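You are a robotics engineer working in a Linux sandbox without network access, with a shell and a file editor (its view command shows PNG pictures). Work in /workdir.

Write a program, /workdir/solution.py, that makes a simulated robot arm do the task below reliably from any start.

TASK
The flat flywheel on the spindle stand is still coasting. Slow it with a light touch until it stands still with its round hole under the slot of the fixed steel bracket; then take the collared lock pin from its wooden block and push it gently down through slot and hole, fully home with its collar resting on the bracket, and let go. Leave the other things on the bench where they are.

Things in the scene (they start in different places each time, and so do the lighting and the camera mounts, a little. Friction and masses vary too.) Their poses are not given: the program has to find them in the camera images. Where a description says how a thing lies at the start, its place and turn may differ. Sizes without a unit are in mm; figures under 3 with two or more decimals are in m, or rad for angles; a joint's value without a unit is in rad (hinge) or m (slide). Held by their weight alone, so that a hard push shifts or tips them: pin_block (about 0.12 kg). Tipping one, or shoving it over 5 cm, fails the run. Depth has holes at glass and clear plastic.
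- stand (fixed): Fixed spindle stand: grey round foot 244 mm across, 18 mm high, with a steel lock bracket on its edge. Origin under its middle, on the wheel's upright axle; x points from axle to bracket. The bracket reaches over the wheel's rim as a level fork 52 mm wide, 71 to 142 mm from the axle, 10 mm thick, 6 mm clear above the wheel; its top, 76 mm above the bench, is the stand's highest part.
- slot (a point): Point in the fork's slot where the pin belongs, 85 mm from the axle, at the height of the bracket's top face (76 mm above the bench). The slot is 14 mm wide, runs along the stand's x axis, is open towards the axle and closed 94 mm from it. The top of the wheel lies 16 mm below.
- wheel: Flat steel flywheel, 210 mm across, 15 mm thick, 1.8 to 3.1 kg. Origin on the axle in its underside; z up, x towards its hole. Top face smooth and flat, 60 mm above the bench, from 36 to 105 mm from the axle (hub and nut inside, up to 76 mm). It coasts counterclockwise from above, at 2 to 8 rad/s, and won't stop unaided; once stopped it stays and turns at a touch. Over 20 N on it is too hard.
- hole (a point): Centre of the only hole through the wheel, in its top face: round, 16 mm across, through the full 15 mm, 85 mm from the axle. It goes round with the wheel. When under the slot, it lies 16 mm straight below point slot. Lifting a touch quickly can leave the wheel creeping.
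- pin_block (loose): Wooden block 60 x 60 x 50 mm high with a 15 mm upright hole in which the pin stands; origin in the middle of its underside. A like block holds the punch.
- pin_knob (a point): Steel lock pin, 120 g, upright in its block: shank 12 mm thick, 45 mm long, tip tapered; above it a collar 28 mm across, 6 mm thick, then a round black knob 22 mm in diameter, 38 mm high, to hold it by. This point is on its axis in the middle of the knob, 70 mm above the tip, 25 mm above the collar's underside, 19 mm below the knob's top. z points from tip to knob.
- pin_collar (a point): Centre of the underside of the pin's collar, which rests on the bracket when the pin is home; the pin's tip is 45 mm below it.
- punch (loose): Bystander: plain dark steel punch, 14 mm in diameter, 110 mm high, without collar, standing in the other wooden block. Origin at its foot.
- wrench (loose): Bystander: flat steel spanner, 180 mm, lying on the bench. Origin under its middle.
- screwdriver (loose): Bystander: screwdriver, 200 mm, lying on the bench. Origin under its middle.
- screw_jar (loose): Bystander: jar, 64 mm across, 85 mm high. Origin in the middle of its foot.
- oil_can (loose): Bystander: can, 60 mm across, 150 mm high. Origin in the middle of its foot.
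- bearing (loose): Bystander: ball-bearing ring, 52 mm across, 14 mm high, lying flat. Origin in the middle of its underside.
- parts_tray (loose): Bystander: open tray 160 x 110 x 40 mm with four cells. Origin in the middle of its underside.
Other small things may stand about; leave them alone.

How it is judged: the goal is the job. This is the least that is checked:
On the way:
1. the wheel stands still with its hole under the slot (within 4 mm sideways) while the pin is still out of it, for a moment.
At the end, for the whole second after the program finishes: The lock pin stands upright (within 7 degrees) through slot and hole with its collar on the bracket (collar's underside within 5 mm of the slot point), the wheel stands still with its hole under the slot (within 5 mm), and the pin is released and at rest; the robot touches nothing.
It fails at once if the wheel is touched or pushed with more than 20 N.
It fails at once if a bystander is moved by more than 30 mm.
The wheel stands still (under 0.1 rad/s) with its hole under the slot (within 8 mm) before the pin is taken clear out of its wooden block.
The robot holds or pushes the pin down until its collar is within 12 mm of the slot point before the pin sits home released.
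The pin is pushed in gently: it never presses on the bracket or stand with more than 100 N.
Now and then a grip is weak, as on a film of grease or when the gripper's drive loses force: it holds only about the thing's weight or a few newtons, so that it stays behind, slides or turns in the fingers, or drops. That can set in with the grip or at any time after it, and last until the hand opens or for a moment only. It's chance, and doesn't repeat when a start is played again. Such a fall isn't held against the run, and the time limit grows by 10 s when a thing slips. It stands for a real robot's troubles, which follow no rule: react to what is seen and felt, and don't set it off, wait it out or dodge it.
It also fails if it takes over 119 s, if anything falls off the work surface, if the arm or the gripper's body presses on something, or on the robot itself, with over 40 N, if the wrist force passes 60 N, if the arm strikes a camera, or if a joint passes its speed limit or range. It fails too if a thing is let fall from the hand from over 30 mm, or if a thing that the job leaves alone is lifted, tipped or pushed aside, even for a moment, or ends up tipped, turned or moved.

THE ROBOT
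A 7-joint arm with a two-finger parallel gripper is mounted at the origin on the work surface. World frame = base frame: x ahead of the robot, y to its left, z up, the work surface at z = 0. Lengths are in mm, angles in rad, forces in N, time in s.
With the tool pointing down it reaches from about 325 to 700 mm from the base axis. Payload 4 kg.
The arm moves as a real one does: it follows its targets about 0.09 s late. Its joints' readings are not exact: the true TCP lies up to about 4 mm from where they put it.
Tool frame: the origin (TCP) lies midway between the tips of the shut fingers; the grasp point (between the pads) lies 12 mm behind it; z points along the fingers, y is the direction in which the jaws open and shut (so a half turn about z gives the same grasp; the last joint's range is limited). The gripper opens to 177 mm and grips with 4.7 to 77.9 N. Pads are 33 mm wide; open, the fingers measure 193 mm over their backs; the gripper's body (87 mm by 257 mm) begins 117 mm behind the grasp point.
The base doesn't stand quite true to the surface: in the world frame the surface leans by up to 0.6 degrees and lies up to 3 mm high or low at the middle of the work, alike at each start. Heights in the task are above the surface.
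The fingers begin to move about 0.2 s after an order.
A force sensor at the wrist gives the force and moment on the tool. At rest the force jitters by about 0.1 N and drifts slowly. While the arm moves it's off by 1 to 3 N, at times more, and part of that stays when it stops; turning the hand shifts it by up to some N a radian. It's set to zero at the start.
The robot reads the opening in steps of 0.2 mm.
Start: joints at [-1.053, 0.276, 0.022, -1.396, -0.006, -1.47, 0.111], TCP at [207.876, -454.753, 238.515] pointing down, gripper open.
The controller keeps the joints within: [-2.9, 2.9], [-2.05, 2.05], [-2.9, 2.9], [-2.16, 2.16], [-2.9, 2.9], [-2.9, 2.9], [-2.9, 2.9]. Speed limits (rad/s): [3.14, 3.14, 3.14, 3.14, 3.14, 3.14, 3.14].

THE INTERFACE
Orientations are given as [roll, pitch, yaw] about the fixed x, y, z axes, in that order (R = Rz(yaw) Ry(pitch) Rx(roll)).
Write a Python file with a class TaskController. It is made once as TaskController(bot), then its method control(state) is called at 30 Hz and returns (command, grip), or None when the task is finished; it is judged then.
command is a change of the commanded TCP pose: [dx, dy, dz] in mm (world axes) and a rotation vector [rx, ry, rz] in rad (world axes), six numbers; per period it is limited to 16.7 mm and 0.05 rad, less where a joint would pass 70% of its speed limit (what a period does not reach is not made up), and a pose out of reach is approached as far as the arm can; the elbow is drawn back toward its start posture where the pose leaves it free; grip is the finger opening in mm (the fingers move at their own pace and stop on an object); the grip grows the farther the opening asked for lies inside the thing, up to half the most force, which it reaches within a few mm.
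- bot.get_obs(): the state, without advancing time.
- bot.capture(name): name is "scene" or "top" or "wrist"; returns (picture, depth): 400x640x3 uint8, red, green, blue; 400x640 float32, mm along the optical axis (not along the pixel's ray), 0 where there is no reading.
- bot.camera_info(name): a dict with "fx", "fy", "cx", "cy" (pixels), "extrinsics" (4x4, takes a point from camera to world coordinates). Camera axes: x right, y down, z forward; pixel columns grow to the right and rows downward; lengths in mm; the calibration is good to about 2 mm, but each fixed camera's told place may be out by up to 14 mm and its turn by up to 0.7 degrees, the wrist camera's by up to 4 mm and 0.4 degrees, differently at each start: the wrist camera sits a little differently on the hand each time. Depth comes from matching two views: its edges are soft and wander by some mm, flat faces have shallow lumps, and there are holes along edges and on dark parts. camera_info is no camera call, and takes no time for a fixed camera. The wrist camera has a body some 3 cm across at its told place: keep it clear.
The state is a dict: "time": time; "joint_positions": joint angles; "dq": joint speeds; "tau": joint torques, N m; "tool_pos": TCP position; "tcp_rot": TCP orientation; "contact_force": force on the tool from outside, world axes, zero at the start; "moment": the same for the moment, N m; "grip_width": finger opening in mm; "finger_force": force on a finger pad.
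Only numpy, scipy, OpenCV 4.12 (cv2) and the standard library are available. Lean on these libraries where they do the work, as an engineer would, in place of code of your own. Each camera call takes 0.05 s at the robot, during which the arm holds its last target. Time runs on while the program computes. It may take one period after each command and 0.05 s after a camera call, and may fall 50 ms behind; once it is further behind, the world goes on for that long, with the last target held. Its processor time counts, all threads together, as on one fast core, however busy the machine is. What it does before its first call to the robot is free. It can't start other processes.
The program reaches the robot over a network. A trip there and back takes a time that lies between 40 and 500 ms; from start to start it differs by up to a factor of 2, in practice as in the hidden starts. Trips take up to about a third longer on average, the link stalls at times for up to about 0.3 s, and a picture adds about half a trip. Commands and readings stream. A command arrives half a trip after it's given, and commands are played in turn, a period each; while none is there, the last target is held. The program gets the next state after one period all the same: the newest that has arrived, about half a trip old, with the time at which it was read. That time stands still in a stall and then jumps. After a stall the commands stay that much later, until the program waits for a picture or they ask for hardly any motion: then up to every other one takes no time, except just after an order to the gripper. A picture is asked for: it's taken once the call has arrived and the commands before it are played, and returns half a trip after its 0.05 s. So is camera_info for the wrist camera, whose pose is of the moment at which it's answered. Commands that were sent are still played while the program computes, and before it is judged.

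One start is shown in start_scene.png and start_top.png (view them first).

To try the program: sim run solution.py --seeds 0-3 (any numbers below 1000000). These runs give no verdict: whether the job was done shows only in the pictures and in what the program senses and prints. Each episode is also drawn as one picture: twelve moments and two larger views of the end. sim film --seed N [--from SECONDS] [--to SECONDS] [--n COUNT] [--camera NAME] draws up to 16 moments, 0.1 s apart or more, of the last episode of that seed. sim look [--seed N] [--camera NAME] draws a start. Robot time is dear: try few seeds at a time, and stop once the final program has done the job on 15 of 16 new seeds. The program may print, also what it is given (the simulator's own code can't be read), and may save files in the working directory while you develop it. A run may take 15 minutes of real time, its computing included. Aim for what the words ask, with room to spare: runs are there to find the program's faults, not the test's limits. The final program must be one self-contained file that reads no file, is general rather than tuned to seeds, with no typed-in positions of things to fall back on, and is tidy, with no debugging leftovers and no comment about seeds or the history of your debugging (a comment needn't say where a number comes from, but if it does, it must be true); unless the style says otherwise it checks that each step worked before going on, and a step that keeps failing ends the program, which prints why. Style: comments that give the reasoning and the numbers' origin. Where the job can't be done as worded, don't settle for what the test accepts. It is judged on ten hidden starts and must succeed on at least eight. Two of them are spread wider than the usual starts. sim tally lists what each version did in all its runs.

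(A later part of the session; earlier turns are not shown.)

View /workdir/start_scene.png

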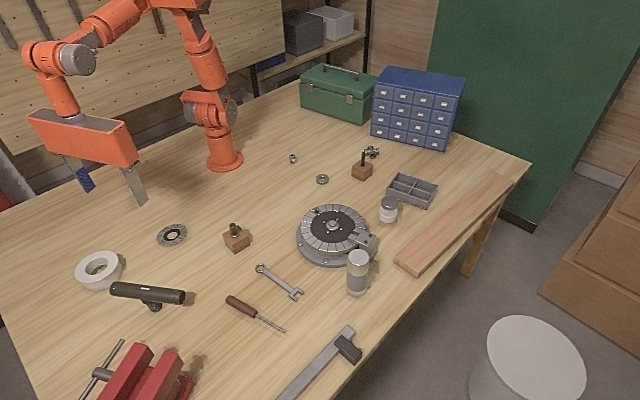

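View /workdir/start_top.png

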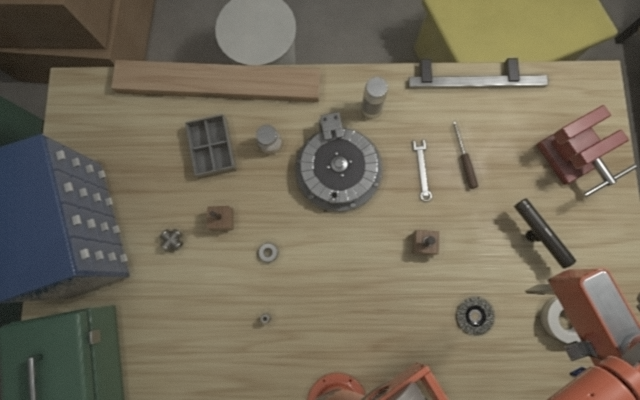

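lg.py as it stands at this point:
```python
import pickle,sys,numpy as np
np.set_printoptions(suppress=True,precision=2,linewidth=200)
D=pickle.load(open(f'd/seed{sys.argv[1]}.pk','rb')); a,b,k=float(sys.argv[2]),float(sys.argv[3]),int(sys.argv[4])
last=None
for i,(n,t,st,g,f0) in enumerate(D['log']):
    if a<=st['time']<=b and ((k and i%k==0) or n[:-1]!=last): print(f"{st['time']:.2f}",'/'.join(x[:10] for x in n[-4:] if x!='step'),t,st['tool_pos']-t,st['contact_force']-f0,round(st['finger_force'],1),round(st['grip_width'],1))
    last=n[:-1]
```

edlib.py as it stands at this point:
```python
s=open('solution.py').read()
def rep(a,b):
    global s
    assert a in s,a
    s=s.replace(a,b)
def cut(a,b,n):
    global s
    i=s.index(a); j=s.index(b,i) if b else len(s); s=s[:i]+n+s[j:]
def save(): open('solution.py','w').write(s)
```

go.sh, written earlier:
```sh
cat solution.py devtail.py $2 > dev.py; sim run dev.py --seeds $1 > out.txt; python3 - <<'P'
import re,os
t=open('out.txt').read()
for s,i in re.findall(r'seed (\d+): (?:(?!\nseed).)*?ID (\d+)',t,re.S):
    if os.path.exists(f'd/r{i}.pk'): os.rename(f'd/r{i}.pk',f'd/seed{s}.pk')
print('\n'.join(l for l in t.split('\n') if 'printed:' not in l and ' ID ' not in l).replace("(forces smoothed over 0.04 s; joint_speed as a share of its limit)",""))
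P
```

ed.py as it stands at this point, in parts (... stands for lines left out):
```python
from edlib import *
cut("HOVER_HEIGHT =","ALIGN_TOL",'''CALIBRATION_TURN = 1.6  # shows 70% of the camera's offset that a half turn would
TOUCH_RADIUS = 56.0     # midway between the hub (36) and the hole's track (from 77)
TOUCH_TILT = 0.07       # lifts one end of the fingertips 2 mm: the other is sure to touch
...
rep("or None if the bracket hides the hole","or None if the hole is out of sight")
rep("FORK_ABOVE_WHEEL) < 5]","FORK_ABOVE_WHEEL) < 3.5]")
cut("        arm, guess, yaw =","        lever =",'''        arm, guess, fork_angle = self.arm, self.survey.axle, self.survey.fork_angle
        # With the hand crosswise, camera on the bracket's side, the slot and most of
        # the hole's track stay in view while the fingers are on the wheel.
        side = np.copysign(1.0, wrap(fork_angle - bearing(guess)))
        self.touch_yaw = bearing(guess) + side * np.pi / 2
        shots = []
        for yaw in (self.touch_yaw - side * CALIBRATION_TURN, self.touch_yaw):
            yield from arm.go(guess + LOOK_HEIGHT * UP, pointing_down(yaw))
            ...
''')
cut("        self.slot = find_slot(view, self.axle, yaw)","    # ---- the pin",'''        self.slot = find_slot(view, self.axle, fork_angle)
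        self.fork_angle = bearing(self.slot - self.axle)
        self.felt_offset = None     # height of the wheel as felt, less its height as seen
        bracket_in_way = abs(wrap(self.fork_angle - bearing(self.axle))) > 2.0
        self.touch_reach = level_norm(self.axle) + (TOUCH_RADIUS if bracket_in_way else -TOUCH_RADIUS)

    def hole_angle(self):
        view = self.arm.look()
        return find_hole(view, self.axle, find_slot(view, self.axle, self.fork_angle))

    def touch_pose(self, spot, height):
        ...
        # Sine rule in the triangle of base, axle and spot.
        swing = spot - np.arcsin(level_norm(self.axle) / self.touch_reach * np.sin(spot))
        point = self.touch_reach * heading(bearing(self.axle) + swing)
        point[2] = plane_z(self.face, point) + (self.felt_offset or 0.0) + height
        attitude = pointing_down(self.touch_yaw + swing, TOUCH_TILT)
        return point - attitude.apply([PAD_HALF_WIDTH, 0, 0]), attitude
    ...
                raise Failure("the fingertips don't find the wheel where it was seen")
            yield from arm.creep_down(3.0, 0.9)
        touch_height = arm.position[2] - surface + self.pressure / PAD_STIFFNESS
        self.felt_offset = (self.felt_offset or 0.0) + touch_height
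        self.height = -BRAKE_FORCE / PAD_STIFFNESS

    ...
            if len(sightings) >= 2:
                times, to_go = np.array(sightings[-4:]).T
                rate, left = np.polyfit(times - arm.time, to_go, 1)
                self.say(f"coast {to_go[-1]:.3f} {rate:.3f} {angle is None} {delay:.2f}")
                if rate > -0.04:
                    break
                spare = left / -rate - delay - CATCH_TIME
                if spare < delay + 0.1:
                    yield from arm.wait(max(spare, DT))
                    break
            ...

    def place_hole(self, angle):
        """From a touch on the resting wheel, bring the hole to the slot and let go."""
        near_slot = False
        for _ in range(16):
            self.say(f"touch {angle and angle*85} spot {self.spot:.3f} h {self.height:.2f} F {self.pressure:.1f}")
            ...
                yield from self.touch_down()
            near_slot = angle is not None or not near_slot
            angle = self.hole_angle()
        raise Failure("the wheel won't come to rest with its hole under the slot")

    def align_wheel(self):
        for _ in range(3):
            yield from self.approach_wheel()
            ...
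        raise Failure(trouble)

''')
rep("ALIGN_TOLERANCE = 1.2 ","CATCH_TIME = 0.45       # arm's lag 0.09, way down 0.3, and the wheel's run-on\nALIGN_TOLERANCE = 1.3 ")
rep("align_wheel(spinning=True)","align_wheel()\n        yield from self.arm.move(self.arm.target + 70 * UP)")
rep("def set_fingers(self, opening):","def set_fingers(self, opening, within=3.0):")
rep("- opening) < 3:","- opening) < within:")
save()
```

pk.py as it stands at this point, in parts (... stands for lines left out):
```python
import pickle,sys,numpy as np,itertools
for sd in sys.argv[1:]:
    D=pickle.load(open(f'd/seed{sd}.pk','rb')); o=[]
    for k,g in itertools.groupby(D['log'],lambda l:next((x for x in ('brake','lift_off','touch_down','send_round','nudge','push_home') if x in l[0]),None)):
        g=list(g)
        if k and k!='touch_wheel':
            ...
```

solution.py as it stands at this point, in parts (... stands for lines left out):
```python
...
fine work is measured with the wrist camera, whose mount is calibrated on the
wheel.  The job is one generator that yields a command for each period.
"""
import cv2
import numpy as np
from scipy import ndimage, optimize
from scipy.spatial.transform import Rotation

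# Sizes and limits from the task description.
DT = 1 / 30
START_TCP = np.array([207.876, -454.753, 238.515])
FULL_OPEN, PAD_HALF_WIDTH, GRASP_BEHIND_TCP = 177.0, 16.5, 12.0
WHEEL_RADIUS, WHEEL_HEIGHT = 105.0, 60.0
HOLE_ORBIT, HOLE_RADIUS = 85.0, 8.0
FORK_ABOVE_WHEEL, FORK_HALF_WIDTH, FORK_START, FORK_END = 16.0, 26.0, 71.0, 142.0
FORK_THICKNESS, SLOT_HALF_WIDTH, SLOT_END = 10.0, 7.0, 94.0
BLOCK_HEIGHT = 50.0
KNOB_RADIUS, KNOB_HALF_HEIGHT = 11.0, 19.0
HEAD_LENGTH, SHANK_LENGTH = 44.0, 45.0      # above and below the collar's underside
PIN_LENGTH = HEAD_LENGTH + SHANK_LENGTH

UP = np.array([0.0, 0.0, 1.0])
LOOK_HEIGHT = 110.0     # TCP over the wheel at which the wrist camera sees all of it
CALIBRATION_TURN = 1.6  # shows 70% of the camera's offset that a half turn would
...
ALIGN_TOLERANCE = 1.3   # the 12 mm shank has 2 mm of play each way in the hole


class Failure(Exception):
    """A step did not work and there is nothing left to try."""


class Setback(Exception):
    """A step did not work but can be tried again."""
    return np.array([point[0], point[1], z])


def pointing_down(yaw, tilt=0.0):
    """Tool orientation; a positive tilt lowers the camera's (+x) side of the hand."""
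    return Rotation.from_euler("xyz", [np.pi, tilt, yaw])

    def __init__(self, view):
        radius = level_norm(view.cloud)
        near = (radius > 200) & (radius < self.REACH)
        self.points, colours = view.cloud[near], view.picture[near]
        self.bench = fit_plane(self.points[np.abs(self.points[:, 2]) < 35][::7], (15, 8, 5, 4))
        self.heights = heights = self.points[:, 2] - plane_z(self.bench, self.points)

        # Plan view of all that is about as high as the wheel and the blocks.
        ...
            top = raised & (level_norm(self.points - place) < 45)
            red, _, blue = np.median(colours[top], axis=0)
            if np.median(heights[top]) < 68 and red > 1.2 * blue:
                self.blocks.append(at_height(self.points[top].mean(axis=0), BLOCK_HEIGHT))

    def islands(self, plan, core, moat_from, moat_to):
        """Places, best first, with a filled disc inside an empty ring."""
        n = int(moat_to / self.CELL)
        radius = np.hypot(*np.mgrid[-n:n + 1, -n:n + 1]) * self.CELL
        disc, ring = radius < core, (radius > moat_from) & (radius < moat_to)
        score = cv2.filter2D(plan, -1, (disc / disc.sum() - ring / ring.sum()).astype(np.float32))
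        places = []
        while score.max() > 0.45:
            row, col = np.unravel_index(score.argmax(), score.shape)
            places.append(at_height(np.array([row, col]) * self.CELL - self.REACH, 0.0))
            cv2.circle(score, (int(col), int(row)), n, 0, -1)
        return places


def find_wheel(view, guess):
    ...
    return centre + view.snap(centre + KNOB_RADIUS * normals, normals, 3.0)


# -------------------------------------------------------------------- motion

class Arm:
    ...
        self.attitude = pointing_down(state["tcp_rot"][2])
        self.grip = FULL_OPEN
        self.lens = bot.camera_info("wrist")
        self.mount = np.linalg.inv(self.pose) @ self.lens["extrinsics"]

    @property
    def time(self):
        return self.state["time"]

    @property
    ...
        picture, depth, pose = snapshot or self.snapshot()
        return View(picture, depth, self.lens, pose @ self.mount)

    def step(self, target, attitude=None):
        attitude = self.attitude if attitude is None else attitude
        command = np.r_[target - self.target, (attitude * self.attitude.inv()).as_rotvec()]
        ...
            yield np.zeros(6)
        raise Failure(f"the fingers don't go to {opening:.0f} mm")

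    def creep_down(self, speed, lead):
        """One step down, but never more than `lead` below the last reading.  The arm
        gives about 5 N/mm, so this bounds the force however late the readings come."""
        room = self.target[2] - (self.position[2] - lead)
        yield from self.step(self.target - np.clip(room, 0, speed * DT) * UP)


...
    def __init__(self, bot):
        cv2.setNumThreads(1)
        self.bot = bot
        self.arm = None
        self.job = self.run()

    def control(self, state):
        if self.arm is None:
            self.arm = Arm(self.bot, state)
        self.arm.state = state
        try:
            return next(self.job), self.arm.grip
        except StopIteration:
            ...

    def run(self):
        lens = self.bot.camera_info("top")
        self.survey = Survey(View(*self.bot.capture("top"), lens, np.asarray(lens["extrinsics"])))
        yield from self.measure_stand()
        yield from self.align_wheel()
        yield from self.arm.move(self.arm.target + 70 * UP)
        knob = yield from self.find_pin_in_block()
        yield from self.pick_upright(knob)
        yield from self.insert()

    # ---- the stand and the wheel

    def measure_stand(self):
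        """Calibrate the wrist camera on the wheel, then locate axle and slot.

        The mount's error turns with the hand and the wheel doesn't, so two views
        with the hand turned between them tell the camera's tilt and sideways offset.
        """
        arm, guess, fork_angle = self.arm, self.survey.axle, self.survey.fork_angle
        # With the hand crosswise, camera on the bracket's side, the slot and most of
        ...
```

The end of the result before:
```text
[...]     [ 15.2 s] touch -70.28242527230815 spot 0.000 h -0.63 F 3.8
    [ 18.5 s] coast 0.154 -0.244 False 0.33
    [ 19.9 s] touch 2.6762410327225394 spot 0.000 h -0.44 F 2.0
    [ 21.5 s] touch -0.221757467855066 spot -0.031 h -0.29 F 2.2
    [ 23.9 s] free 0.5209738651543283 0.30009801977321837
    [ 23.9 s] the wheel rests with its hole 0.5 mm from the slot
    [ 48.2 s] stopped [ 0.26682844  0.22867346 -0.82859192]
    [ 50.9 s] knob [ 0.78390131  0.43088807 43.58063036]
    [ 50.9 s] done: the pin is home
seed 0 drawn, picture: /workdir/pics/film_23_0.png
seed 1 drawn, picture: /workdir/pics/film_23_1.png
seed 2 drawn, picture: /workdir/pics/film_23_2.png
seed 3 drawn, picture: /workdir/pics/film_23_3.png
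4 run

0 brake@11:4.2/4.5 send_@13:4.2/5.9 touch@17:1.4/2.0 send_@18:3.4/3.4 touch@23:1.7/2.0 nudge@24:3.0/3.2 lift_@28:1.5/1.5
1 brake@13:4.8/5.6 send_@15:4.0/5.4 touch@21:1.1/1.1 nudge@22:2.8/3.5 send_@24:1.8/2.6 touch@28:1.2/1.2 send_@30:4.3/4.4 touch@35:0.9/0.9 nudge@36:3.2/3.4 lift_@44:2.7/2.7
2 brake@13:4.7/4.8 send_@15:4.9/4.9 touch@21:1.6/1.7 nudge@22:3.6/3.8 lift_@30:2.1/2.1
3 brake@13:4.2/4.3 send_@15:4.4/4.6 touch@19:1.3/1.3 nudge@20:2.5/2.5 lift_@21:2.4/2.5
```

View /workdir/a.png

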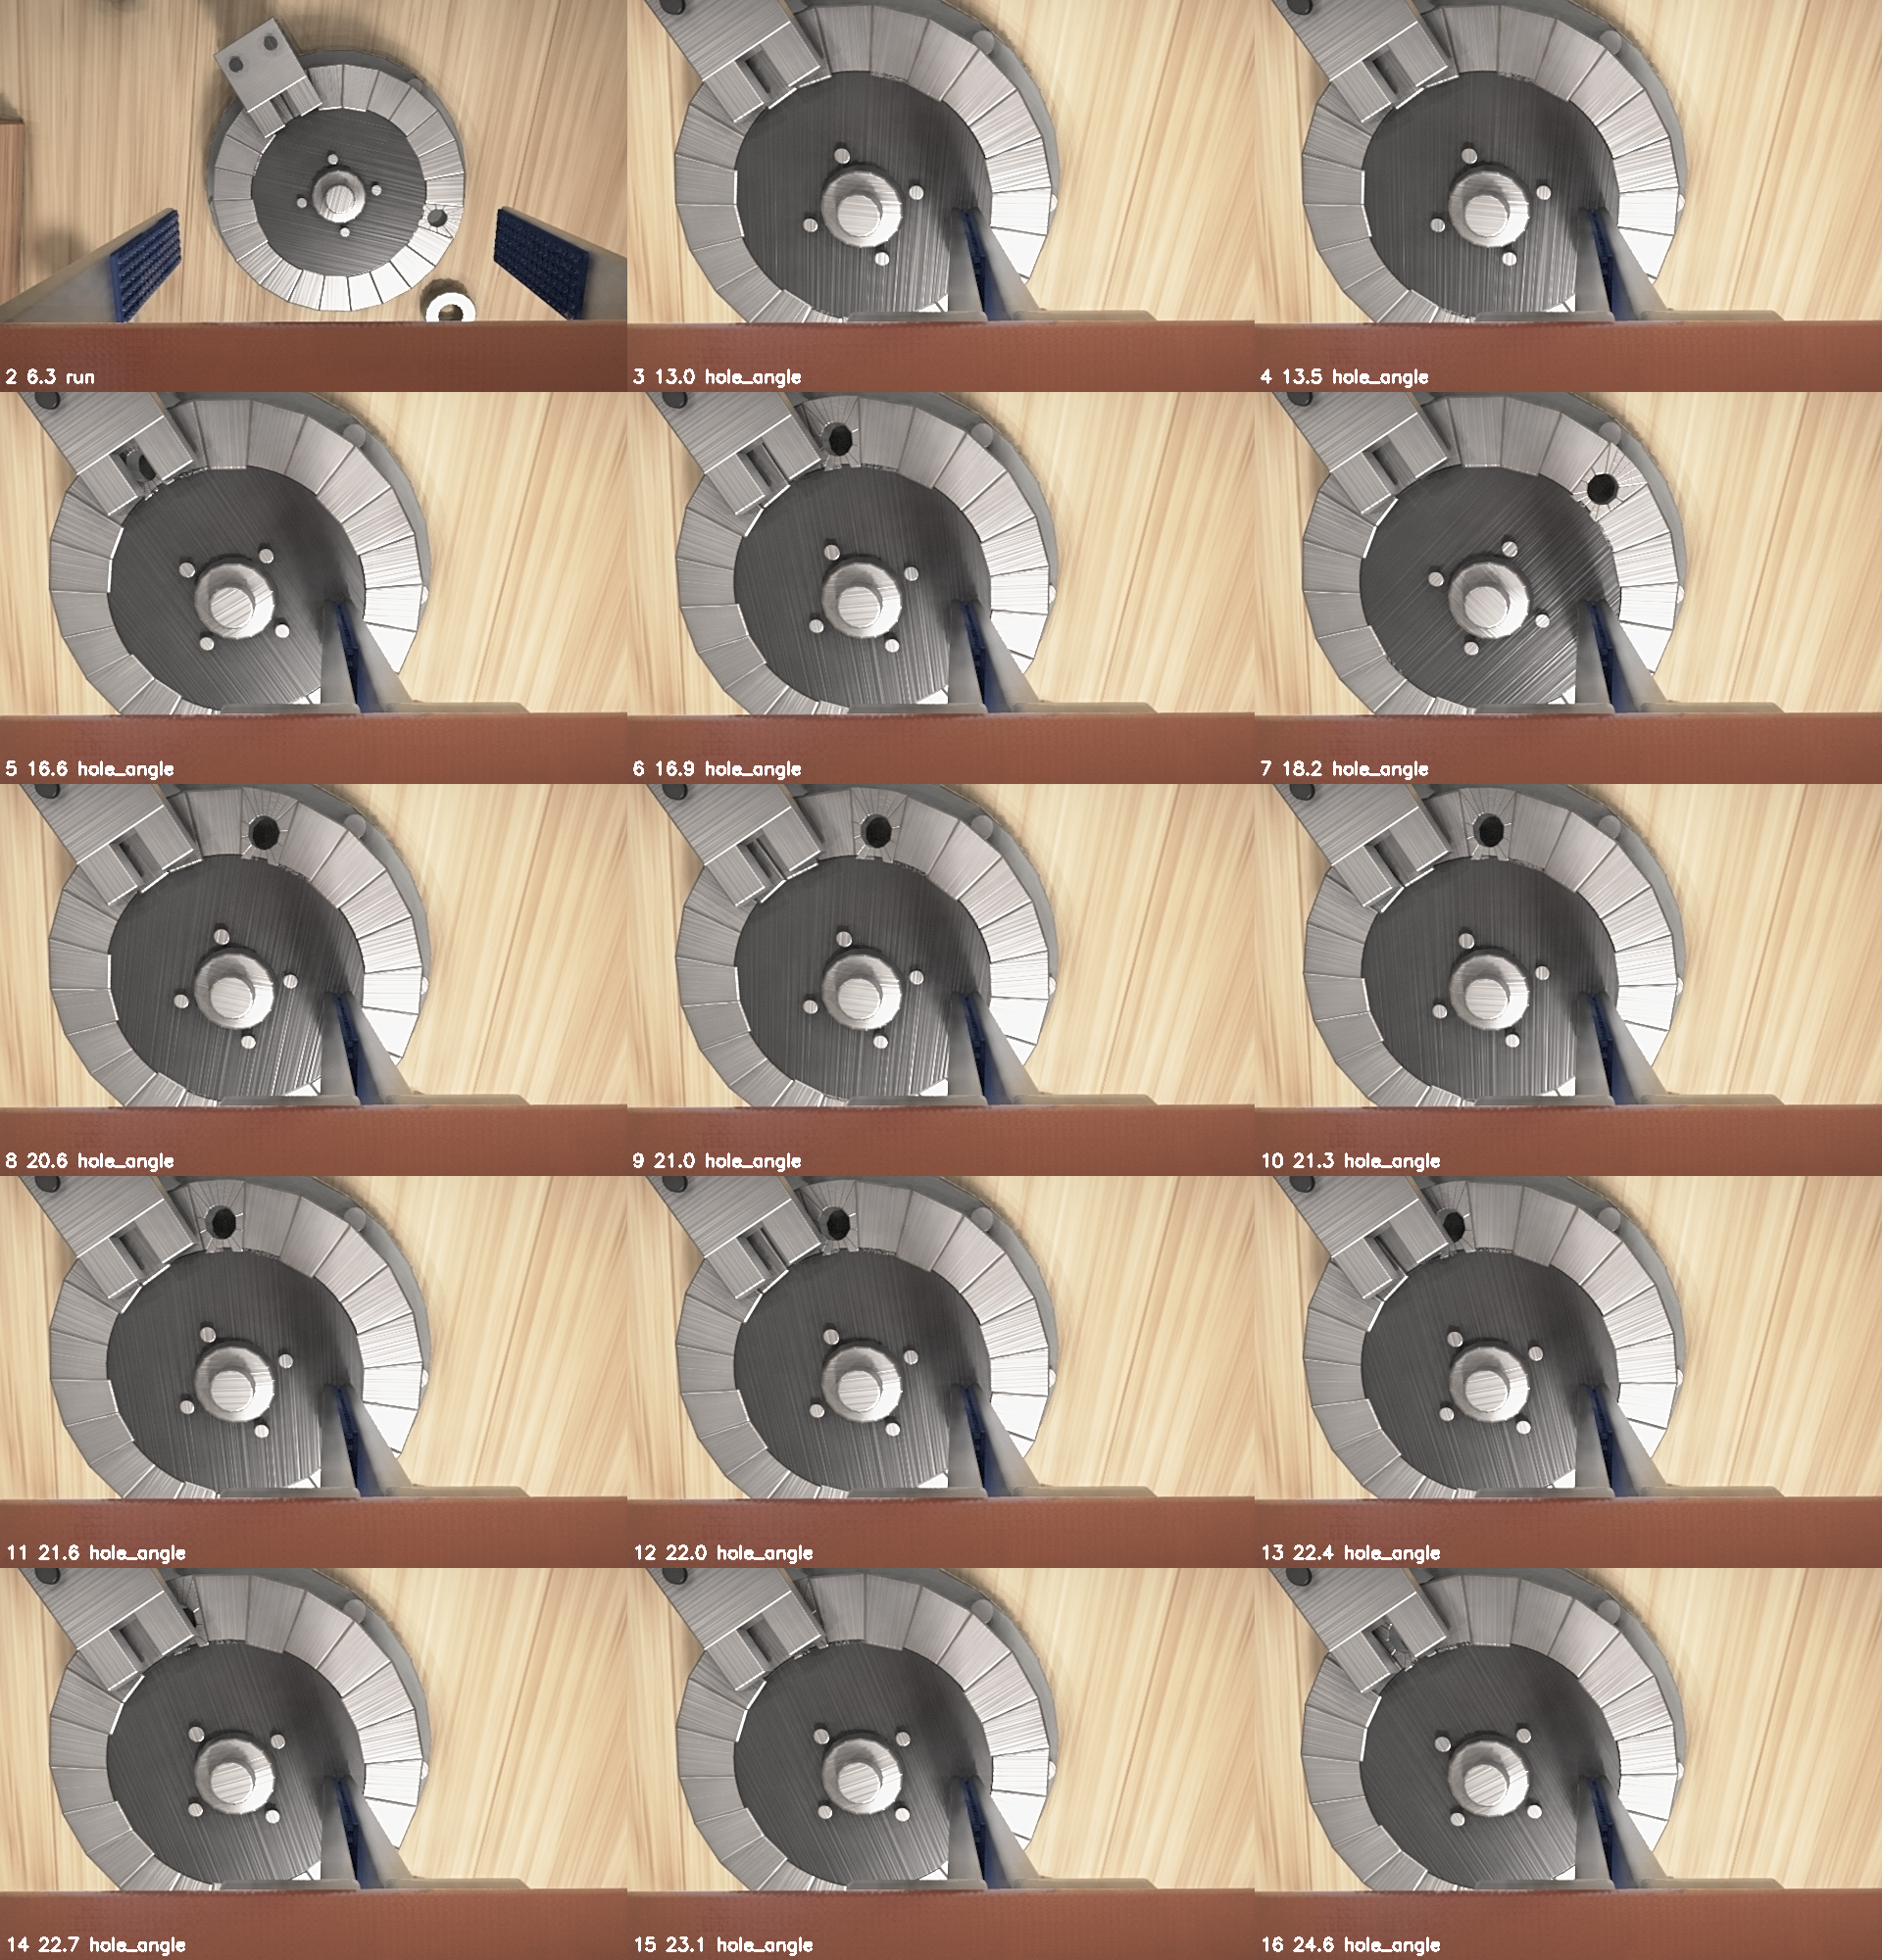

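```bash
cd /workdir; python3 lg.py 0 13.4 15.6 2 | cut -c1-120; cat > ed.py <<'E'
from edlib import *
rep("KNOB_RADIUS, KNOB_HALF_HEIGHT = 11.0, 19.0","KNOB_RADIUS, COLLAR_RADIUS, SHANK_RADIUS, KNOB_HALF_HEIGHT = 11.0, 14.0, 6.0, 19.0")
rep("PIN_LENGTH = HEAD_LENGTH + SHANK_LENGTH\n","PIN_LENGTH = HEAD_LENGTH + SHANK_LENGTH\nKNOB_TOP_BEHIND_TCP = KNOB_HALF_HEIGHT + GRASP_BEHIND_TCP       # when properly held\n")
rep("WHEEL_RADIUS, WHEEL_HEIGHT =","BODY_HALF_X, BODY_HALF_Y, BODY_BEHIND_TCP = 43.5, 128.5, 129.0\nWHEEL_RADIUS, WHEEL_HEIGHT =")
rep("\n\n\nclass Failure",'''
AROUND_KNOB = 42.0      # opening with 10 mm to spare on each side of the knob
SQUEEZE = 14.0          # opening asked for: far enough inside the knob for the full grip
EMPTY_BELOW = 18.0      # fingers closer than this have lost the 22 mm knob


class Failure''')
rep("CATCH_TIME = 0.45       # arm's lag 0.09, way down 0.3, and the wheel's run-on\n","CATCH_TIME = 0.38       # the arm's lag and its way down from the hover\nCOAST_DRAG = 0.025      # rad/s^2 that the bearing takes from a slow wheel, measured\n")
rep("CALIBRATION_TURN = 1.6  # shows 70%","CALIBRATION_TURN = 1.55     # shows 70%")
rep("side * np.pi / 2\n","side * 1.3\n")
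rep("With the hand crosswise,","With the hand nearly crosswise,")
cut('''                self.say(f"coast''',"                if spare <",'''                # The fitted speed is that of the past; allow for the drag until mid-way.
                closing = -rate - COAST_DRAG * (arm.time - times.mean() + 0.6)
                if closing < 0.04:
                    break
                spare = left / closing - delay - CATCH_TIME
''')
cut("        near_slot = False",'''        raise Failure("the wheel won't come''','''        searches = []       # blind nudges still to try if the hole is under a prong
        for _ in range(18):
            if angle is None and searches:
                yield from self.nudge(searches.pop(0))
            elif angle is None or abs(angle) * HOLE_ORBIT > 0.6 * ALIGN_TOLERANCE:
                # An unseen hole is most likely behind the fingers, opposite the camera.
                turn = wrap(self.fork_angle - self.touch_yaw - np.pi) if angle is None else -angle
                yield from (self.send_round if abs(turn) > MAX_NUDGE else self.nudge)(turn)
                # A prong's middle is 0.19 rad from the slot: try short of it, then past it.
                searches = list(np.sign(turn) * np.array([0.15, -0.3, -0.15]))
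            else:
                yield from self.lift_off()
                angle, moved = yield from self.watch_hole(self.arm.wait(0.3))
                if angle is not None and abs(angle) * HOLE_ORBIT < ALIGN_TOLERANCE and moved < 1.0:
                    return
                yield from self.hover(0.0)
                yield from self.touch_down()
            angle = self.hole_angle()
''')
cut("    def align_wheel",None,'''    def wheel_is_ready(self):
        """Look straight down the slot, twice: is the hole under it, and at rest?"""
        arm, attitude = self.arm, pointing_down(self.fork_angle)
        station = at_height(self.slot - attitude.apply(arm.mount[:3, 3]), self.slot[2] + 35)
        yield from arm.move(at_height(station, max(station[2], arm.target[2])), attitude)
        yield from arm.go(station)
        angle, moved = yield from self.watch_hole(arm.wait(0.3))
        if angle is None or abs(angle) * HOLE_ORBIT > HOLE_RADIUS - SHANK_RADIUS or moved > 0.6:
            self.say("the hole is not at rest under the slot")
            return False
        self.say(f"the wheel rests with its hole {angle * HOLE_ORBIT:.1f} mm from the slot")
        return True

    def align_wheel(self):
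        for _ in range(3):
            yield from self.approach_wheel()
            try:
                yield from self.place_hole((yield from self.brake()))
            except Setback as reason:
                self.say(reason)
            yield from self.arm.move(self.arm.target + 28 * UP)
            if (yield from self.wheel_is_ready()):
                return
        raise Failure("the wheel can't be set with its hole under the slot")

    # ---- the pin

    def find_pin_in_block(self):
        """Visit the blocks; the knob is wider than the punch and stands 16 mm lower."""
        arm = self.arm
        arm.grip = 70.0
        for block in self.survey.blocks:
            guess = block + HEAD_LENGTH * UP
            yield from arm.rise_to(guess[2] + 70)
            yield from arm.go(guess + 70 * UP, self.upright_grasp(guess)[1])
            knob = find_knob(arm.look(), guess, 35, 30)
            if knob is not None and abs(knob[2] - guess[2]) < 10:
                return knob
        raise Failure("no block holds the lock pin")

    def upright_grasp(self, knob):
        """Pose for gripping the knob from above, turned so that the hand's body is free."""
        target = knob + (self.felt_offset - KNOB_TOP_BEHIND_TCP) * UP
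        attitudes = [pointing_down(bearing(knob) + turn) for turn in (0, 0.5, -0.5, 1, -1, 1.5, -1.5)]
        return target, min(attitudes, key=lambda attitude: body_hits(self.survey.points, target, attitude))

    def close_on_knob(self):
        arm = self.arm
        while arm.grip > SQUEEZE:       # slowly, so as not to knock the pin or its block
            arm.grip = max(SQUEEZE, arm.grip - 60 * DT)
            yield from arm.wait(DT)
        for _ in range(15):
            yield from arm.wait(0.1)
            if arm.state["finger_force"] > 15:
                yield from arm.wait(0.1)
                if abs(arm.state["grip_width"] - 2 * KNOB_RADIUS) < 3:
                    return
        raise Setback("the fingers get no firm grip on the knob")

    def held_tip(self):
        """The pin's tip from the TCP, by how deep the camera sees the knob between the pads."""
        arm = self.arm
        for _ in range(2):
            x, y, z = arm.look_in_hand().T
            top = z[(np.abs(x) < 6) & (np.abs(y) < 5) & (z > -45) & (z < 0)]
            if arm.state["grip_width"] > EMPTY_BELOW and len(top) > 20:
                return -(PIN_LENGTH + np.median(top) - self.felt_offset) * UP
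        raise Setback("the pin is no longer in the hand")

    def pick_upright(self, knob, lift):
        """Grip the standing pin and raise it by `lift`, which leaves it guided by its hole."""
        arm = self.arm
        arm.grip = AROUND_KNOB + 15
        attitude = self.upright_grasp(knob)[1]
        yield from arm.move(at_height(knob, max(arm.target[2], knob[2] + 15)), attitude)
        yield from arm.go(knob + 15 * UP)
        knob = find_knob(arm.look(), knob, 18, 10)
        if knob is None:
            raise Setback("the knob is not where it was seen")
        target = self.upright_grasp(knob)[0]
        arm.grip = AROUND_KNOB
        yield from arm.go(target, speed=70, tolerance=0.6)
        yield from self.close_on_knob()
        yield from arm.go(target + lift * UP, speed=35)
        tip = self.held_tip()
        slide = KNOB_TOP_BEHIND_TCP - PIN_LENGTH - tip[2]
        if slide > 4 or arm.state["finger_force"] < 15:
            yield from arm.go(target + (np.clip(slide, 0, lift) + 1) * UP, speed=30)
            raise Setback("the pin slips in the fingers")
        return tip

    def carry(self, tip, place, attitude):
        """Take the pin over `place`, its tip 20 mm above all that lies on the way."""
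        arm = self.arm
        height = max(self.slot[2], self.survey.highest_between(arm.target, place)) + 20 - tip[2]
        yield from arm.rise_to(height, speed=80)
        yield from arm.go(at_height(place - tip, arm.target[2]), attitude, speed=200)

    def feed(self, bottom, speed, lead):
        """Lower the TCP to the height `bottom`, giving way sideways so that the taper
        can centre the pin.  False if it meets resistance first."""
        arm = self.arm
        deadline = arm.time + 15
        while arm.position[2] > bottom:
            if arm.state["grip_width"] < EMPTY_BELOW:
                raise Setback("the pin has slipped out of the fingers")
            if self.pressure > 4 or arm.time > deadline:
                return False
            side = at_height(arm.force - self.rest_force, 0.0)
            give = side * max(0.0, 1 - 2.0 / (level_norm(side) + 1e-6))     # 2 N may be drift
            yield from arm.creep_down(speed, lead, 0.3 * DT * give)
        return True

    def thread(self, tip, mouth, depth):
        """Put the pin's tip `depth` into the opening at `mouth`, feeling about if it lands
        on the edge.  The 2.2 mm lead keeps a landing on the wheel near 11 N."""
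        arm = self.arm
        entry = mouth + self.felt_offset * UP - tip
        across = bearing(arm.attitude.apply([0, 1, 0]))
        for shift in [np.zeros(3), *2.5 * heading(across + np.array([0, 2, 1, 3]) * np.pi / 2)]:
            yield from arm.go(entry + shift + 3 * UP, speed=40, tolerance=0.5)
            self.rest_force = yield from arm.wait(0.15)
            if (yield from self.feed(entry[2] - depth, 10, 2.2)):
                return True
            reached = entry[2] - arm.position[2]
            self.say(f"the pin meets resistance {reached:.0f} mm in")
            yield from arm.rise_to(entry[2] + 5, speed=30)
            if reached > 10:        # it was in: what stops it lies deeper
                break
        return False

    def let_go(self):
        """Open and draw back along the fingers, clear of the knob."""
        arm = self.arm
        yield from arm.set_fingers(max(arm.grip, AROUND_KNOB))
        yield from arm.go(arm.target - arm.attitude.apply([0, 0, 55]), speed=80)

    def push_home(self, tip):
        """From within the hole, push on until the collar is felt to land; release and look."""
        home = self.slot[2] + self.felt_offset - SHANK_LENGTH - tip[2]
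        if (yield from self.feed(home + 6, 14, 5.0)):
            yield from self.feed(home - 3, 10, 2.2)
        yield from self.arm.wait(0.2)
        yield from self.let_go()
        seated = self.slot + HEAD_LENGTH * UP
        for _ in range(2):
            knob = find_knob(self.arm.look(), seated, 18, 15)
            # 4 mm at the knob's top is a lean of 5 degrees.
            if knob is not None and abs(knob[2] - seated[2]) < 2 and level_norm(knob - seated) < 4:
                self.say(f"the knob is {(knob - seated).round(1)} mm from its seated place")
                return
        raise Setback("the pin is not fully home")

    def lock_wheel(self, knob):
        """Take the pin from its block to the slot."""
        tip = yield from self.pick_upright(knob, 22)
        yield from self.carry(tip, self.slot, pointing_down(self.fork_angle))
        tip = self.held_tip()
        if not (yield from self.thread(tip, self.slot, FORK_ABOVE_WHEEL + 8)):
            yield from self.return_to_block(tip, self.upright_grasp(knob)[1])
            raise Setback("the pin doesn't pass through slot and hole")
        yield from self.push_home(tip)

    # ---- after a slip

    def return_to_block(self, tip, attitude):
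        yield from self.carry(tip, self.block_mouth, attitude)
        # The tips of tilted fingers need the last 8 mm as room over the block.
        if not (yield from self.thread(tip, self.block_mouth, SHANK_LENGTH - 8)):
            raise Failure("the pin doesn't go back into its block")
        yield from self.let_go()

    def search_pin(self):
        """Look where the pin was last held, then at block and slot, then round about.
        Returns ("block" or "slot", the knob's top) or ("lying", a LyingPin)."""
        arm = self.arm
        last = arm.target if arm.last_held is None else arm.last_held
        around = last + 170 * heading(bearing(last) + np.arange(4) * np.pi / 2)
        yield from arm.rise_to(self.slot[2] + 110)      # over the 150 mm oil can
        arm.grip = 120.0
        for place in [last, self.slot, self.block_mouth, *around]:
            station = at_height(place * np.clip(level_norm(place), 350, 660) / level_norm(place), arm.target[2])
            attitude = pointing_down(bearing(station))
            if body_hits(self.survey.points, station, attitude):
                continue
            yield from arm.go(station, attitude)
            view = arm.look()
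            for name, mouth in (("block", self.block_mouth), ("slot", self.slot)):
                knob = find_knob(view, mouth + (HEAD_LENGTH + 18) * UP, 22, 26)
                if knob is not None:
                    return name, knob
            lying = find_lying_pin(view, self.survey)
            if lying is not None:
                return "lying", lying
        raise Failure("the pin is nowhere to be seen")

    def stand_pin_up(self, pin):
        """Pick the lying pin up with the hand leaning over the knob's end, and lean it
        the other way to stand the pin in its block, ready for the usual grip."""
        arm = self.arm
        yaw = bearing(pin.to_tip)
        slope = np.arcsin(-pin.to_tip[2])
        grasps = []
        for lean in (0.55, 0.4, 0.75, 0.25):
            # The pads' lower corners stay 2.5 mm above what the knob lies on.
            target = pin.middle + (PAD_HALF_WIDTH * np.sin(lean) + 2.5 - KNOB_RADIUS + self.felt_offset) * UP
            # With the camera towards the tip it can check the grip; the last joint may not allow it.
            facing = abs(wrap(yaw - bearing(target))) < 2.3
            attitude = pointing_down(yaw, -lean) if facing else pointing_down(yaw + np.pi, lean)
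            if not body_hits(self.survey.points, target, attitude) and not finger_hits(pin.others, target, attitude):
                grasps.append((target, attitude, facing, np.pi / 2 - lean - slope))
        if not grasps:
            raise Failure("the pin lies where the hand can't get at it without touching other things")
        target, attitude, facing, bend = grasps[0]

        arm.grip = AROUND_KNOB - 6
        approach = target - attitude.apply([0, 0, 45])
        yield from arm.go(at_height(approach, arm.target[2]), attitude)
        yield from arm.go(approach)
        yield from arm.go(target, speed=40, tolerance=0.6)
        yield from self.close_on_knob()
        yield from arm.go(at_height(target, self.slot[2] + 110), speed=120)

        # The pin's axis and tip in the tool's frame; `bend` is its angle from the fingers.
        bend = bend if facing else -bend
        tip = attitude.inv().apply(pin.middle + self.felt_offset * UP - target
                                   + (PIN_LENGTH - KNOB_HALF_HEIGHT) * pin.to_tip)
        if arm.state["grip_width"] < EMPTY_BELOW:
            raise Setback("the pin stayed behind")
        if facing:
            tip, bend = find_held_shank(arm.look_in_hand() - self.felt_offset * UP, tip, bend)

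        # Lean sideways: towards the base the wrist would be singular, away from it out of reach.
        side = np.sign(wrap(bearing(attitude.apply([1, 0, 0])) - bearing(target)))
        options = [pointing_down(bearing(self.block_mouth) + side * turn, bend)
                   for turn in (1.57, 1.25, 1.9, -1.57, -1.25, -1.9)]
        seat = self.block_mouth - SHANK_LENGTH * UP
        for upright in options:
            if not body_hits(self.survey.points, seat - upright.apply(tip), upright):
                break
        else:
            raise Failure("there is no room to stand the pin in its block")
        yield from arm.move(arm.target, pointing_down(bearing(attitude.apply([1, 0, 0]))))
        yield from arm.move(at_height(self.block_mouth, arm.target[2]), pointing_down(bearing(upright.apply([1, 0, 0]))))
        yield from self.return_to_block(upright.apply(tip), upright)

    def recover(self):
        """Find the pin again and finish the job from wherever it is."""
        yield from self.let_go()
        where, found = yield from self.search_pin()
        self.say(f"pin found: {where}")
        if where == "slot":
            gap = found[2] - HEAD_LENGTH - self.slot[2]
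            # Raised to 18 mm the tip is still in the hole, and the pin can be seated by feel.
            tip = yield from self.pick_upright(found, max(18 - gap, 3))
            if gap < 22:
                yield from self.arm.settle()
                self.rest_force = yield from self.arm.wait(0.15)
                yield from self.push_home(tip)
                return
            yield from self.return_to_block(tip, self.upright_grasp(self.block_mouth + HEAD_LENGTH * UP)[1])
        elif where == "lying":
            yield from self.stand_pin_up(found)
        if self.pin_was_out:        # it may have knocked the wheel
            yield from self.arm.rise_to(self.slot[2] + 90)
            if not (yield from self.wheel_is_ready()):
                yield from self.align_wheel()
            yield from self.arm.rise_to(self.slot[2] + 90)
            self.pin_was_out = False
        yield from self.lock_wheel(found if where == "block" else self.block_mouth + HEAD_LENGTH * UP)
''')
rep('''        height = max(self.slot[2], self.survey''','''        self.pin_was_out = True
        height = max(self.slot[2], self.survey''')
rep('''        return find_hole(view, self.axle, find_slot(view, self.axle, self.fork_angle))''','''        self.slot = find_slot(view, self.axle, self.fork_angle)
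        return find_hole(view, self.axle, self.slot)''')
cut("        yield from self.align_wheel()\n        yield from self.arm.move(self.arm.target + 70","    # ---- the stand",'''        yield from self.align_wheel()
        knob = yield from self.find_pin_in_block()
        self.block_mouth = knob - HEAD_LENGTH * UP
        attempt = self.lock_wheel(knob)
        for _ in range(4):
            try:
                yield from attempt
                return
            except Setback as reason:
                self.say(reason)
            attempt = self.recover()
        raise Failure("the pin is still not home after four tries")

''')
rep('''        self.felt_offset = None     # height of the wheel as felt, less its height as seen
''','''        self.survey.anchor(self.axle)
''')
rep("(self.felt_offset or 0.0) + touch_height","self.felt_offset + touch_height")
rep("self.felt_offset = self.felt_offset + touch_height","self.felt_offset += touch_height")
rep("(self.felt_offset or 0.0)","self.felt_offset")
rep('''        self.arm = None
''','''        self.arm = self.survey = None
        self.axle = self.face = self.slot = self.fork_angle = self.block_mouth = None
        self.felt_offset = 0.0      # heights as the arm feels them, less as the camera sees them
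        self.touch_yaw = self.touch_reach = None
        self.spot = self.height = 0.0       # where the fingertips are sent: see touch_pose
        self.rest_force = np.zeros(3)
        self.pin_was_out = False
''')
rep('''        self.arm.state = state
''','''        self.arm.update(state)
''')
rep('''    @property
    def time(self):''','''        self.last_held = None       # where the fingers last had the knob between them

    def update(self, state):
        self.state = state
        if self.grip == SQUEEZE and state["grip_width"] > EMPTY_BELOW:
            self.last_held = self.position

    @property
    def time(self):''')
rep('''["extrinsics"]

        self.last_held''','''["extrinsics"]
        self.last_held''')
rep('''    def step(self, target''','''    def look_in_hand(self):
        """What the wrist camera sees, as points in the tool's frame."""
        picture, depth, _ = self.snapshot()
        return View(picture, depth, self.lens, self.mount).cloud[depth > 0]

    def step(self, target''')
rep('''    def set_fingers(''','''    def rise_to(self, height, speed=260.0):
        if height > self.target[2]:
            yield from self.move(at_height(self.target, height), speed=speed)

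    def set_fingers(''')
rep("def creep_down(self, speed, lead):","def creep_down(self, speed, lead, aside=0.0):")
rep("self.step(self.target - np.clip","self.step(self.target + aside - np.clip")
rep("import cv2\n","from collections import namedtuple\n\nimport cv2\n")
rep("from scipy.spatial.transform","from scipy.spatial import cKDTree\nfrom scipy.spatial.transform")
rep('''def pointing_down''','''def distance_to_path(points, start, end):
    """Level distance of points from the straight path between start and end."""
    way = (end - start)[:2]
    share = np.clip((points - start)[..., :2] @ way / (way @ way + 1e-9), 0, 1)
    return level_norm((points - start)[..., :2] - share[..., None] * way)


def pointing_down''')
rep('''        near = (radius > 200) & (radius < self.REACH)
''','''        own_arm = (view.cloud[..., 2] > 130) & (distance_to_path(view.cloud, np.zeros(3), START_TCP) < 190)
        near = (radius > 200) & (radius < self.REACH) & ~own_arm
''')
rep('''                self.blocks.append(at_height(self.points[top].mean(axis=0), BLOCK_HEIGHT))
''','''                self.blocks.append(at_height(self.points[top].mean(axis=0), BLOCK_HEIGHT))

    def anchor(self, axle):
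        """Take out the top camera's error, now that the axle's true place is known."""
        shift = axle - self.axle
        self.points = np.c_[self.points[:, :2], self.heights] + shift
        self.blocks = [block + shift for block in self.blocks]
        self.axle = axle

    def highest_between(self, start, end):
        """Top of what lies under a path, leaving out the pin's block at either end."""
        under = ((distance_to_path(self.points, start, end) < 30)
                 & (level_norm(self.points - start) > 45) & (level_norm(self.points - end) > 45))
        return self.points[under, 2].max(initial=0.0)
''')
rep("self.bench = fit","bench = fit"); rep("plane_z(self.bench","plane_z(bench")
rep('''# -------------------------------------------------------------------- motion''','''LyingPin = namedtuple("LyingPin", "middle to_tip others")     # knob's middle, axis, points of all else


def find_lying_pin(view, survey):
    """Match the pin's profile to what has appeared since the survey; None if nothing fits."""
    points = view.cloud[(view.cloud[..., 2] > -15) & (view.cloud[..., 2] < 115)]
    probes = points[points[:, 2] > 15][::12]
    before = survey.points[cKDTree(survey.points[:, :2]).query(probes[:, :2], k=6)[1], 2].max(axis=1)
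    fresh = probes[probes[:, 2] > before + 10]
    if len(fresh) < 10:
        return None
    fresh = fresh[::len(fresh) // 500 + 1]

    cell, corner = 1.5, points[:, :2].min(axis=0)
    cells = np.round((points[:, :2] - corner) / cell).astype(int)
    relief = np.full(cells.max(axis=0) + 1, -15.0)
    np.maximum.at(relief, tuple(cells.T), points[:, 2])
    relief = ndimage.grey_closing(relief, 3)

    # Stations along the pin, from the knob's middle towards the tip, and its radius there.
    stations = np.array([-15, -10, -5, 0, 5, 10, 15, 22, 31, 37, 43, 49, 55, 61.0])
    radii = np.select([stations < 19, stations < 25], [KNOB_RADIUS, COLLAR_RADIUS], SHANK_RADIUS)
    design = np.c_[np.ones_like(stations), stations]
    beside = np.r_[stations, stations, -24, 76], np.r_[radii + 4, -radii - 4, 0, 0]

    def misfit(middles, angle):
        """The ridge must follow the profile, and the ground beside it lie below the axis."""
        def heights(along, across):
            places = middles[:, None] + np.outer(along, heading(angle)) + np.outer(across, heading(angle + np.pi / 2))
            return ndimage.map_coordinates(relief, ((places[..., :2] - corner) / cell).T, order=1).T
        axis = heights(stations, 0 * stations) - radii
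        line = axis @ np.linalg.pinv(design).T
        flanks = heights(*beside) - line[:, :1] - line[:, 1:] * beside[0]
        cost = np.abs(axis - line @ design.T).mean(axis=1) + np.clip(flanks + 3, 0, 6).mean(axis=1)
        return np.where(np.abs(line[:, 1]) < 0.5, cost, np.inf), line

    angles = np.linspace(-np.pi, np.pi, 72, endpoint=False)
    costs = np.array([misfit(fresh, angle)[0] for angle in angles])
    if costs.min() > 2.8:
        return None
    row, col = np.unravel_index(costs.argmin(), costs.shape)
    height, climb = misfit(fresh[[col]], angles[row])[1][0]
    middle, along, across = at_height(fresh[col], height), heading(angles[row]), heading(angles[row] + np.pi / 2)

    # Centre the axis on the pin's upper half, and measure from the knob's end.
    x, y, z = ((points - middle) @ np.c_[along, across, UP]).T
    own = (x > -28) & (x < 75) & (np.abs(y) < np.interp(x, stations, radii) + 5)
    upper = own & (z > climb * x + 2)
    veer, shift = np.polyfit(x[upper], y[upper], 1)
    to_tip = along + veer * across + climb * UP
    to_tip /= np.linalg.norm(to_tip)
    middle = middle + shift * across + (np.percentile(x[upper], 1) + KNOB_HALF_HEIGHT) * to_tip
    return LyingPin(middle, to_tip, points[~own])


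def find_held_shank(points, tip, bend):
    """Refine the tip and the angle from the fingers of a pin held aslant (tool frame)."""
    along, away = np.array([np.sin(bend), 0, np.cos(bend)]), np.array([-np.cos(bend), 0, np.sin(bend)])
    x, z = (points - tip) @ along, (points - tip) @ away
    ridge = (x > -36) & (x < -10) & (np.abs(points[:, 1]) < 2.5) & (np.abs(z + SHANK_RADIUS) < 12)
    if ridge.sum() < 40:
        raise Failure("the pin has turned in the fingers")
    slope, offset = np.polyfit(x[ridge], z[ridge] + SHANK_RADIUS, 1)
    return (tip + offset * away) * [1, 0, 1], bend - np.arctan(slope)


def body_hits(points, target, attitude, margin=12.0):
    """How many surveyed points, strays aside, the gripper's body, camera or wrist would meet."""
    x, y, z = attitude.inv().apply(points - target).T
    body = ((z < margin - BODY_BEHIND_TCP) & (z > -240)
            & (np.abs(x) < BODY_HALF_X + margin) & (np.abs(y) < BODY_HALF_Y + margin))
    # The camera starts 208 mm behind the TCP and stands out 80 mm; the wrist is no thicker.
    wrist = (z < margin - 208) & (z > -420) & (np.hypot(x, y) < 80 + margin)
    return max(0, (body | wrist).sum() - 3)


def finger_hits(points, target, attitude):
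    """How many points, strays aside, lie in the way of fingers opened around the knob."""
    x, y, z = attitude.inv().apply(points - target).T
    # The fingers are some 6 mm thick at their tips and thicken towards the body.
    inside = ((z < 0) & (np.abs(x) < PAD_HALF_WIDTH + 1)
              & (np.abs(y) > KNOB_RADIUS) & (np.abs(y) < AROUND_KNOB / 2 + 4 - 0.1 * z))
    return max(0, inside.sum() - 25)


# -------------------------------------------------------------------- motion''')
save()
E
python3 ed.py; sed -i "s/'push_home')/'thread','push_home')/" pk.py; bash go.sh 4-7; python3 pk.py 4 5 6 7
```

```text
13.49 align_whee/place_hole/send_round [470.77  75.37  61.59] [ 0.25  0.22 -0.07] [0.27 0.66 3.77] 2.0 0.5
13.56 align_whee/place_hole/send_round [470.73  75.58  61.59] [ 0.28  0.01 -0.07] [0.31 0.56 3.84] 2.0 0.5
13.62 align_whee/place_hole/send_round [470.66  76.07  61.59] [ 0.36 -0.48 -0.06] [0.37 0.66 3.81] 2.0 0.5
13.69 align_whee/place_hole/send_round [470.52  76.9   61.58] [ 0.5  -1.31 -0.05] [0.42 0.73 3.88] 2.0 0.5
13.76 align_whee/place_hole/send_round [470.32  78.1   61.57] [ 0.69 -2.51 -0.04] [0.33 0.63 3.76] 2.0 0.5
13.82 align_whee/place_hole/send_round [470.06  79.67  61.55] [ 0.96 -4.08 -0.03] [0.36 0.64 3.84] 2.0 0.5
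13.89 align_whee/place_hole/send_round [469.73  81.6   61.54] [ 1.29 -6.01 -0.01] [0.38 0.72 3.69] 2.0 0.5
13.96 align_whee/place_hole/send_round [469.34  83.82  61.52] [ 1.68 -8.21  0.01] [0.07 0.4  3.92] 2.0 0.5
14.03 align_whee/place_hole/send_round [468.9   86.24  61.5 ] [  2.09 -10.45   0.04] [0.29 0.16 3.61] 2.0 0.5
14.09 align_whee/place_hole/send_round [468.43  88.77  61.7 ] [  2.48 -12.61  -0.21] [0.88 0.31 3.61] 1.9 0.5
14.15 align_whee/place_hole/send_round [467.93  91.35  63.2 ] [  2.89 -14.72  -1.75] [ 1.4  -0.54  3.72] 2.1 0.5
14.22 align_whee/place_hole/send_round [467.4   94.01  65.56] [  3.22 -16.21  -4.18] [ 1.53 -2.35  3.95] 2.1 0.5
14.29 align_whee/place_hole/send_round [466.84  96.76  68.09] [  3.38 -16.13  -6.75] [ 2.63 -1.44  4.11] 2.1 0.5
14.35 align_whee/place_hole/send_round [466.24  99.63  70.11] [  3.57 -15.73  -8.87] [ 3.14 -1.44  3.93] 2.2 0.5
14.43 align_whee/place_hole/send_round [465.59 102.62  70.92] [  3.19 -13.6   -9.5 ] [ 3.11 -1.34  2.5 ] 1.7 0.5
14.45 hover/go/move [465.63 102.43  70.86] [  2.06 -11.31  -9.18] [ 2.92 -0.44  1.66] 1.1 0.5
14.48 hover/go/move [465.73 101.86  70.71] [-0.26 -8.46 -8.61] [ 0.57 -0.48  0.13] 0.2 0.5
14.56 hover/go/move [466.13  99.78  70.16] [-5.16 -2.63 -6.23] [-0.13  0.09 -0.91] 0.0 0.5
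14.62 hover/go/move [466.71  96.73  69.35] [-5.89  3.8  -2.85] [-0.08 -0.14 -0.43] 0.0 0.5
14.68 hover/go/move [467.41  93.01  68.36] [-5.54  9.99  0.09] [-0.05  0.76 -0.07] 0.0 0.5
14.74 hover/go/move [468.18  88.97  67.29] [-5.45 14.92  2.02] [-0.14  0.71 -0.3 ] 0.0 0.5
14.82 hover/go/move [468.95  84.93  66.21] [-5.76 18.25  3.24] [-0.37  0.97 -0.37] 0.0 0.5
14.87 hover/go/move [469.66  81.22  65.23] [-6.16 20.57  4.27] [-0.51  0.72 -0.63] 0.0 0.5
14.94 hover/go/move [470.24  78.16  64.41] [-5.08 18.89  5.22] [-0.49  0.16 -0.34] 0.0 0.5
15.03 hover/go/move [470.63  76.09  63.86] [-3.11 15.25  5.46] [-0.16  0.01 -0.35] 0.0 0.5
15.08 hover/go/move [470.78  75.32  63.66] [-2.05 12.19  4.82] [-0.25  0.57 -0.16] 0.0 0.5
15.12 send_round/hover/go/settle [470.78  75.32  63.66] [-1.29  9.54  4.17] [-0.37  0.37 -0.16] 0.0 0.5
15.16 send_round/hover/go/settle [470.78  75.32  63.66] [-0.72  7.46  3.62] [-0.4   0.29 -0.46] 0.0 0.5
15.20 send_round/hover/go/settle [470.78  75.32  63.66] [-0.07  4.92  2.93] [ 0.22 -0.08 -0.21] 0.0 0.5
15.27 send_round/hover/go/settle [470.78  75.32  63.66] [0.83 0.97 1.98] [ 0.46 -1.2  -0.49] 0.0 0.5
15.35 send_round/hover/go/settle [470.78  75.32  63.66] [ 1.27 -0.69  1.22] [ 0.28 -0.32 -0.55] 0.0 0.5
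15.43 send_round/hover/go/settle [470.78  75.32  63.66] [ 1.34 -0.64  0.96] [ 0.26  0.22 -0.34] 0.0 0.5
15.48 send_round/hover/go/settle [470.78  75.32  63.66] [ 1.32 -0.62  0.84] [ 0.1   0.07 -0.21] 0.0 0.5
15.56 send_round/hover/go/settle [470.78  75.32  63.66] [ 0.92 -0.7   0.57] [ 0.07 -0.26 -0.4 ] 0.0 0.5
seed 4: stopped at 114.10 s: the program stopped with an error, or used up its computing time (114.1 s, 0.44 s of it while the program computed)
  peaks : {'wrist_N': 9.13, 'joint_speed': 0.43}
    Traceback (most recent call last):
      File "/workdir/dev.py", line 1073, in control
        if r is None or (st['time']>117 and not s._saved): s._saved=True; s._save()
                                                                          ~~~~~~~^^
      File "/workdir/dev.py", line 1065, in _save
        def _save(s): _pk.dump(dict(log=s._log,pics=s._pics,felt=getattr(s,'felt_offset',None),face=getattr(s,'face',None)),open(f'/workdir/d/r{s._id}.pk','wb'))
                      ~~~~~~~~^^^^^^^^^^^^^^^^^^^^^^^^^^^^^^^^^^^^^^^^^^^^^^^^^^^^^^^^^^^^^^^^^^^^^^^^^^^^^^^^^^^^^^^^^^^^^^^^^^^^^^^^^^^^^^^^^^^^^^^^^^^^^^^^^^^
    OSError: [Errno 27] File too large
    [ 31.8 s] the hole is not at rest under the slot
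    [ 46.6 s] the fingertips have lost the wheel
    [ 49.4 s] the hole is not at rest under the slot
    [114.0 s] giving up: the wheel won't come to rest with its hole under the slot
seed 5: ran (56.38 s, 0.36 s of it while the program computed)
  peaks : {'wrist_N': 10.44, 'joint_speed': 0.42}
    [ 30.2 s] the wheel rests with its hole -1.3 mm from the slot
    [ 54.8 s] the knob is [-1.6  0.3  0.1] mm from its seated place
    [ 54.8 s] done: the pin is home
seed 6: ran (70.68 s, 0.62 s of it while the program computed)
  peaks : {'wrist_N': 9.9, 'joint_speed': 0.44}
    [ 33.7 s] the hole is not at rest under the slot
    [ 48.2 s] the wheel rests with its hole 0.1 mm from the slot
    [ 69.2 s] the knob is [0.7 0.2 0.2] mm from its seated place
    [ 69.2 s] done: the pin is home
seed 7: ran (71.85 s, 0.62 s of it while the program computed)
  peaks : {'wrist_N': 10.94, 'joint_speed': 0.44}
    [ 42.1 s] the wheel rests with its hole 0.4 mm from the slot
    [ 70.3 s] the knob is [ 0.6  0.6 -0.2] mm from its seated place
    [ 70.3 s] done: the pin is home
seed 4 drawn, picture: /workdir/pics/film_27_4.png
seed 5 drawn, picture: /workdir/pics/film_27_5.png
seed 6 drawn, picture: /workdir/pics/film_27_6.png
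seed 7 drawn, picture: /workdir/pics/film_27_7.png
4 run

Traceback (most recent call last):
  File "/workdir/pk.py", line 3, in <module>
    D=pickle.load(open(f'd/seed{sd}.pk','rb')); o=[]
_pickle.UnpicklingError: pickle data was truncated
```

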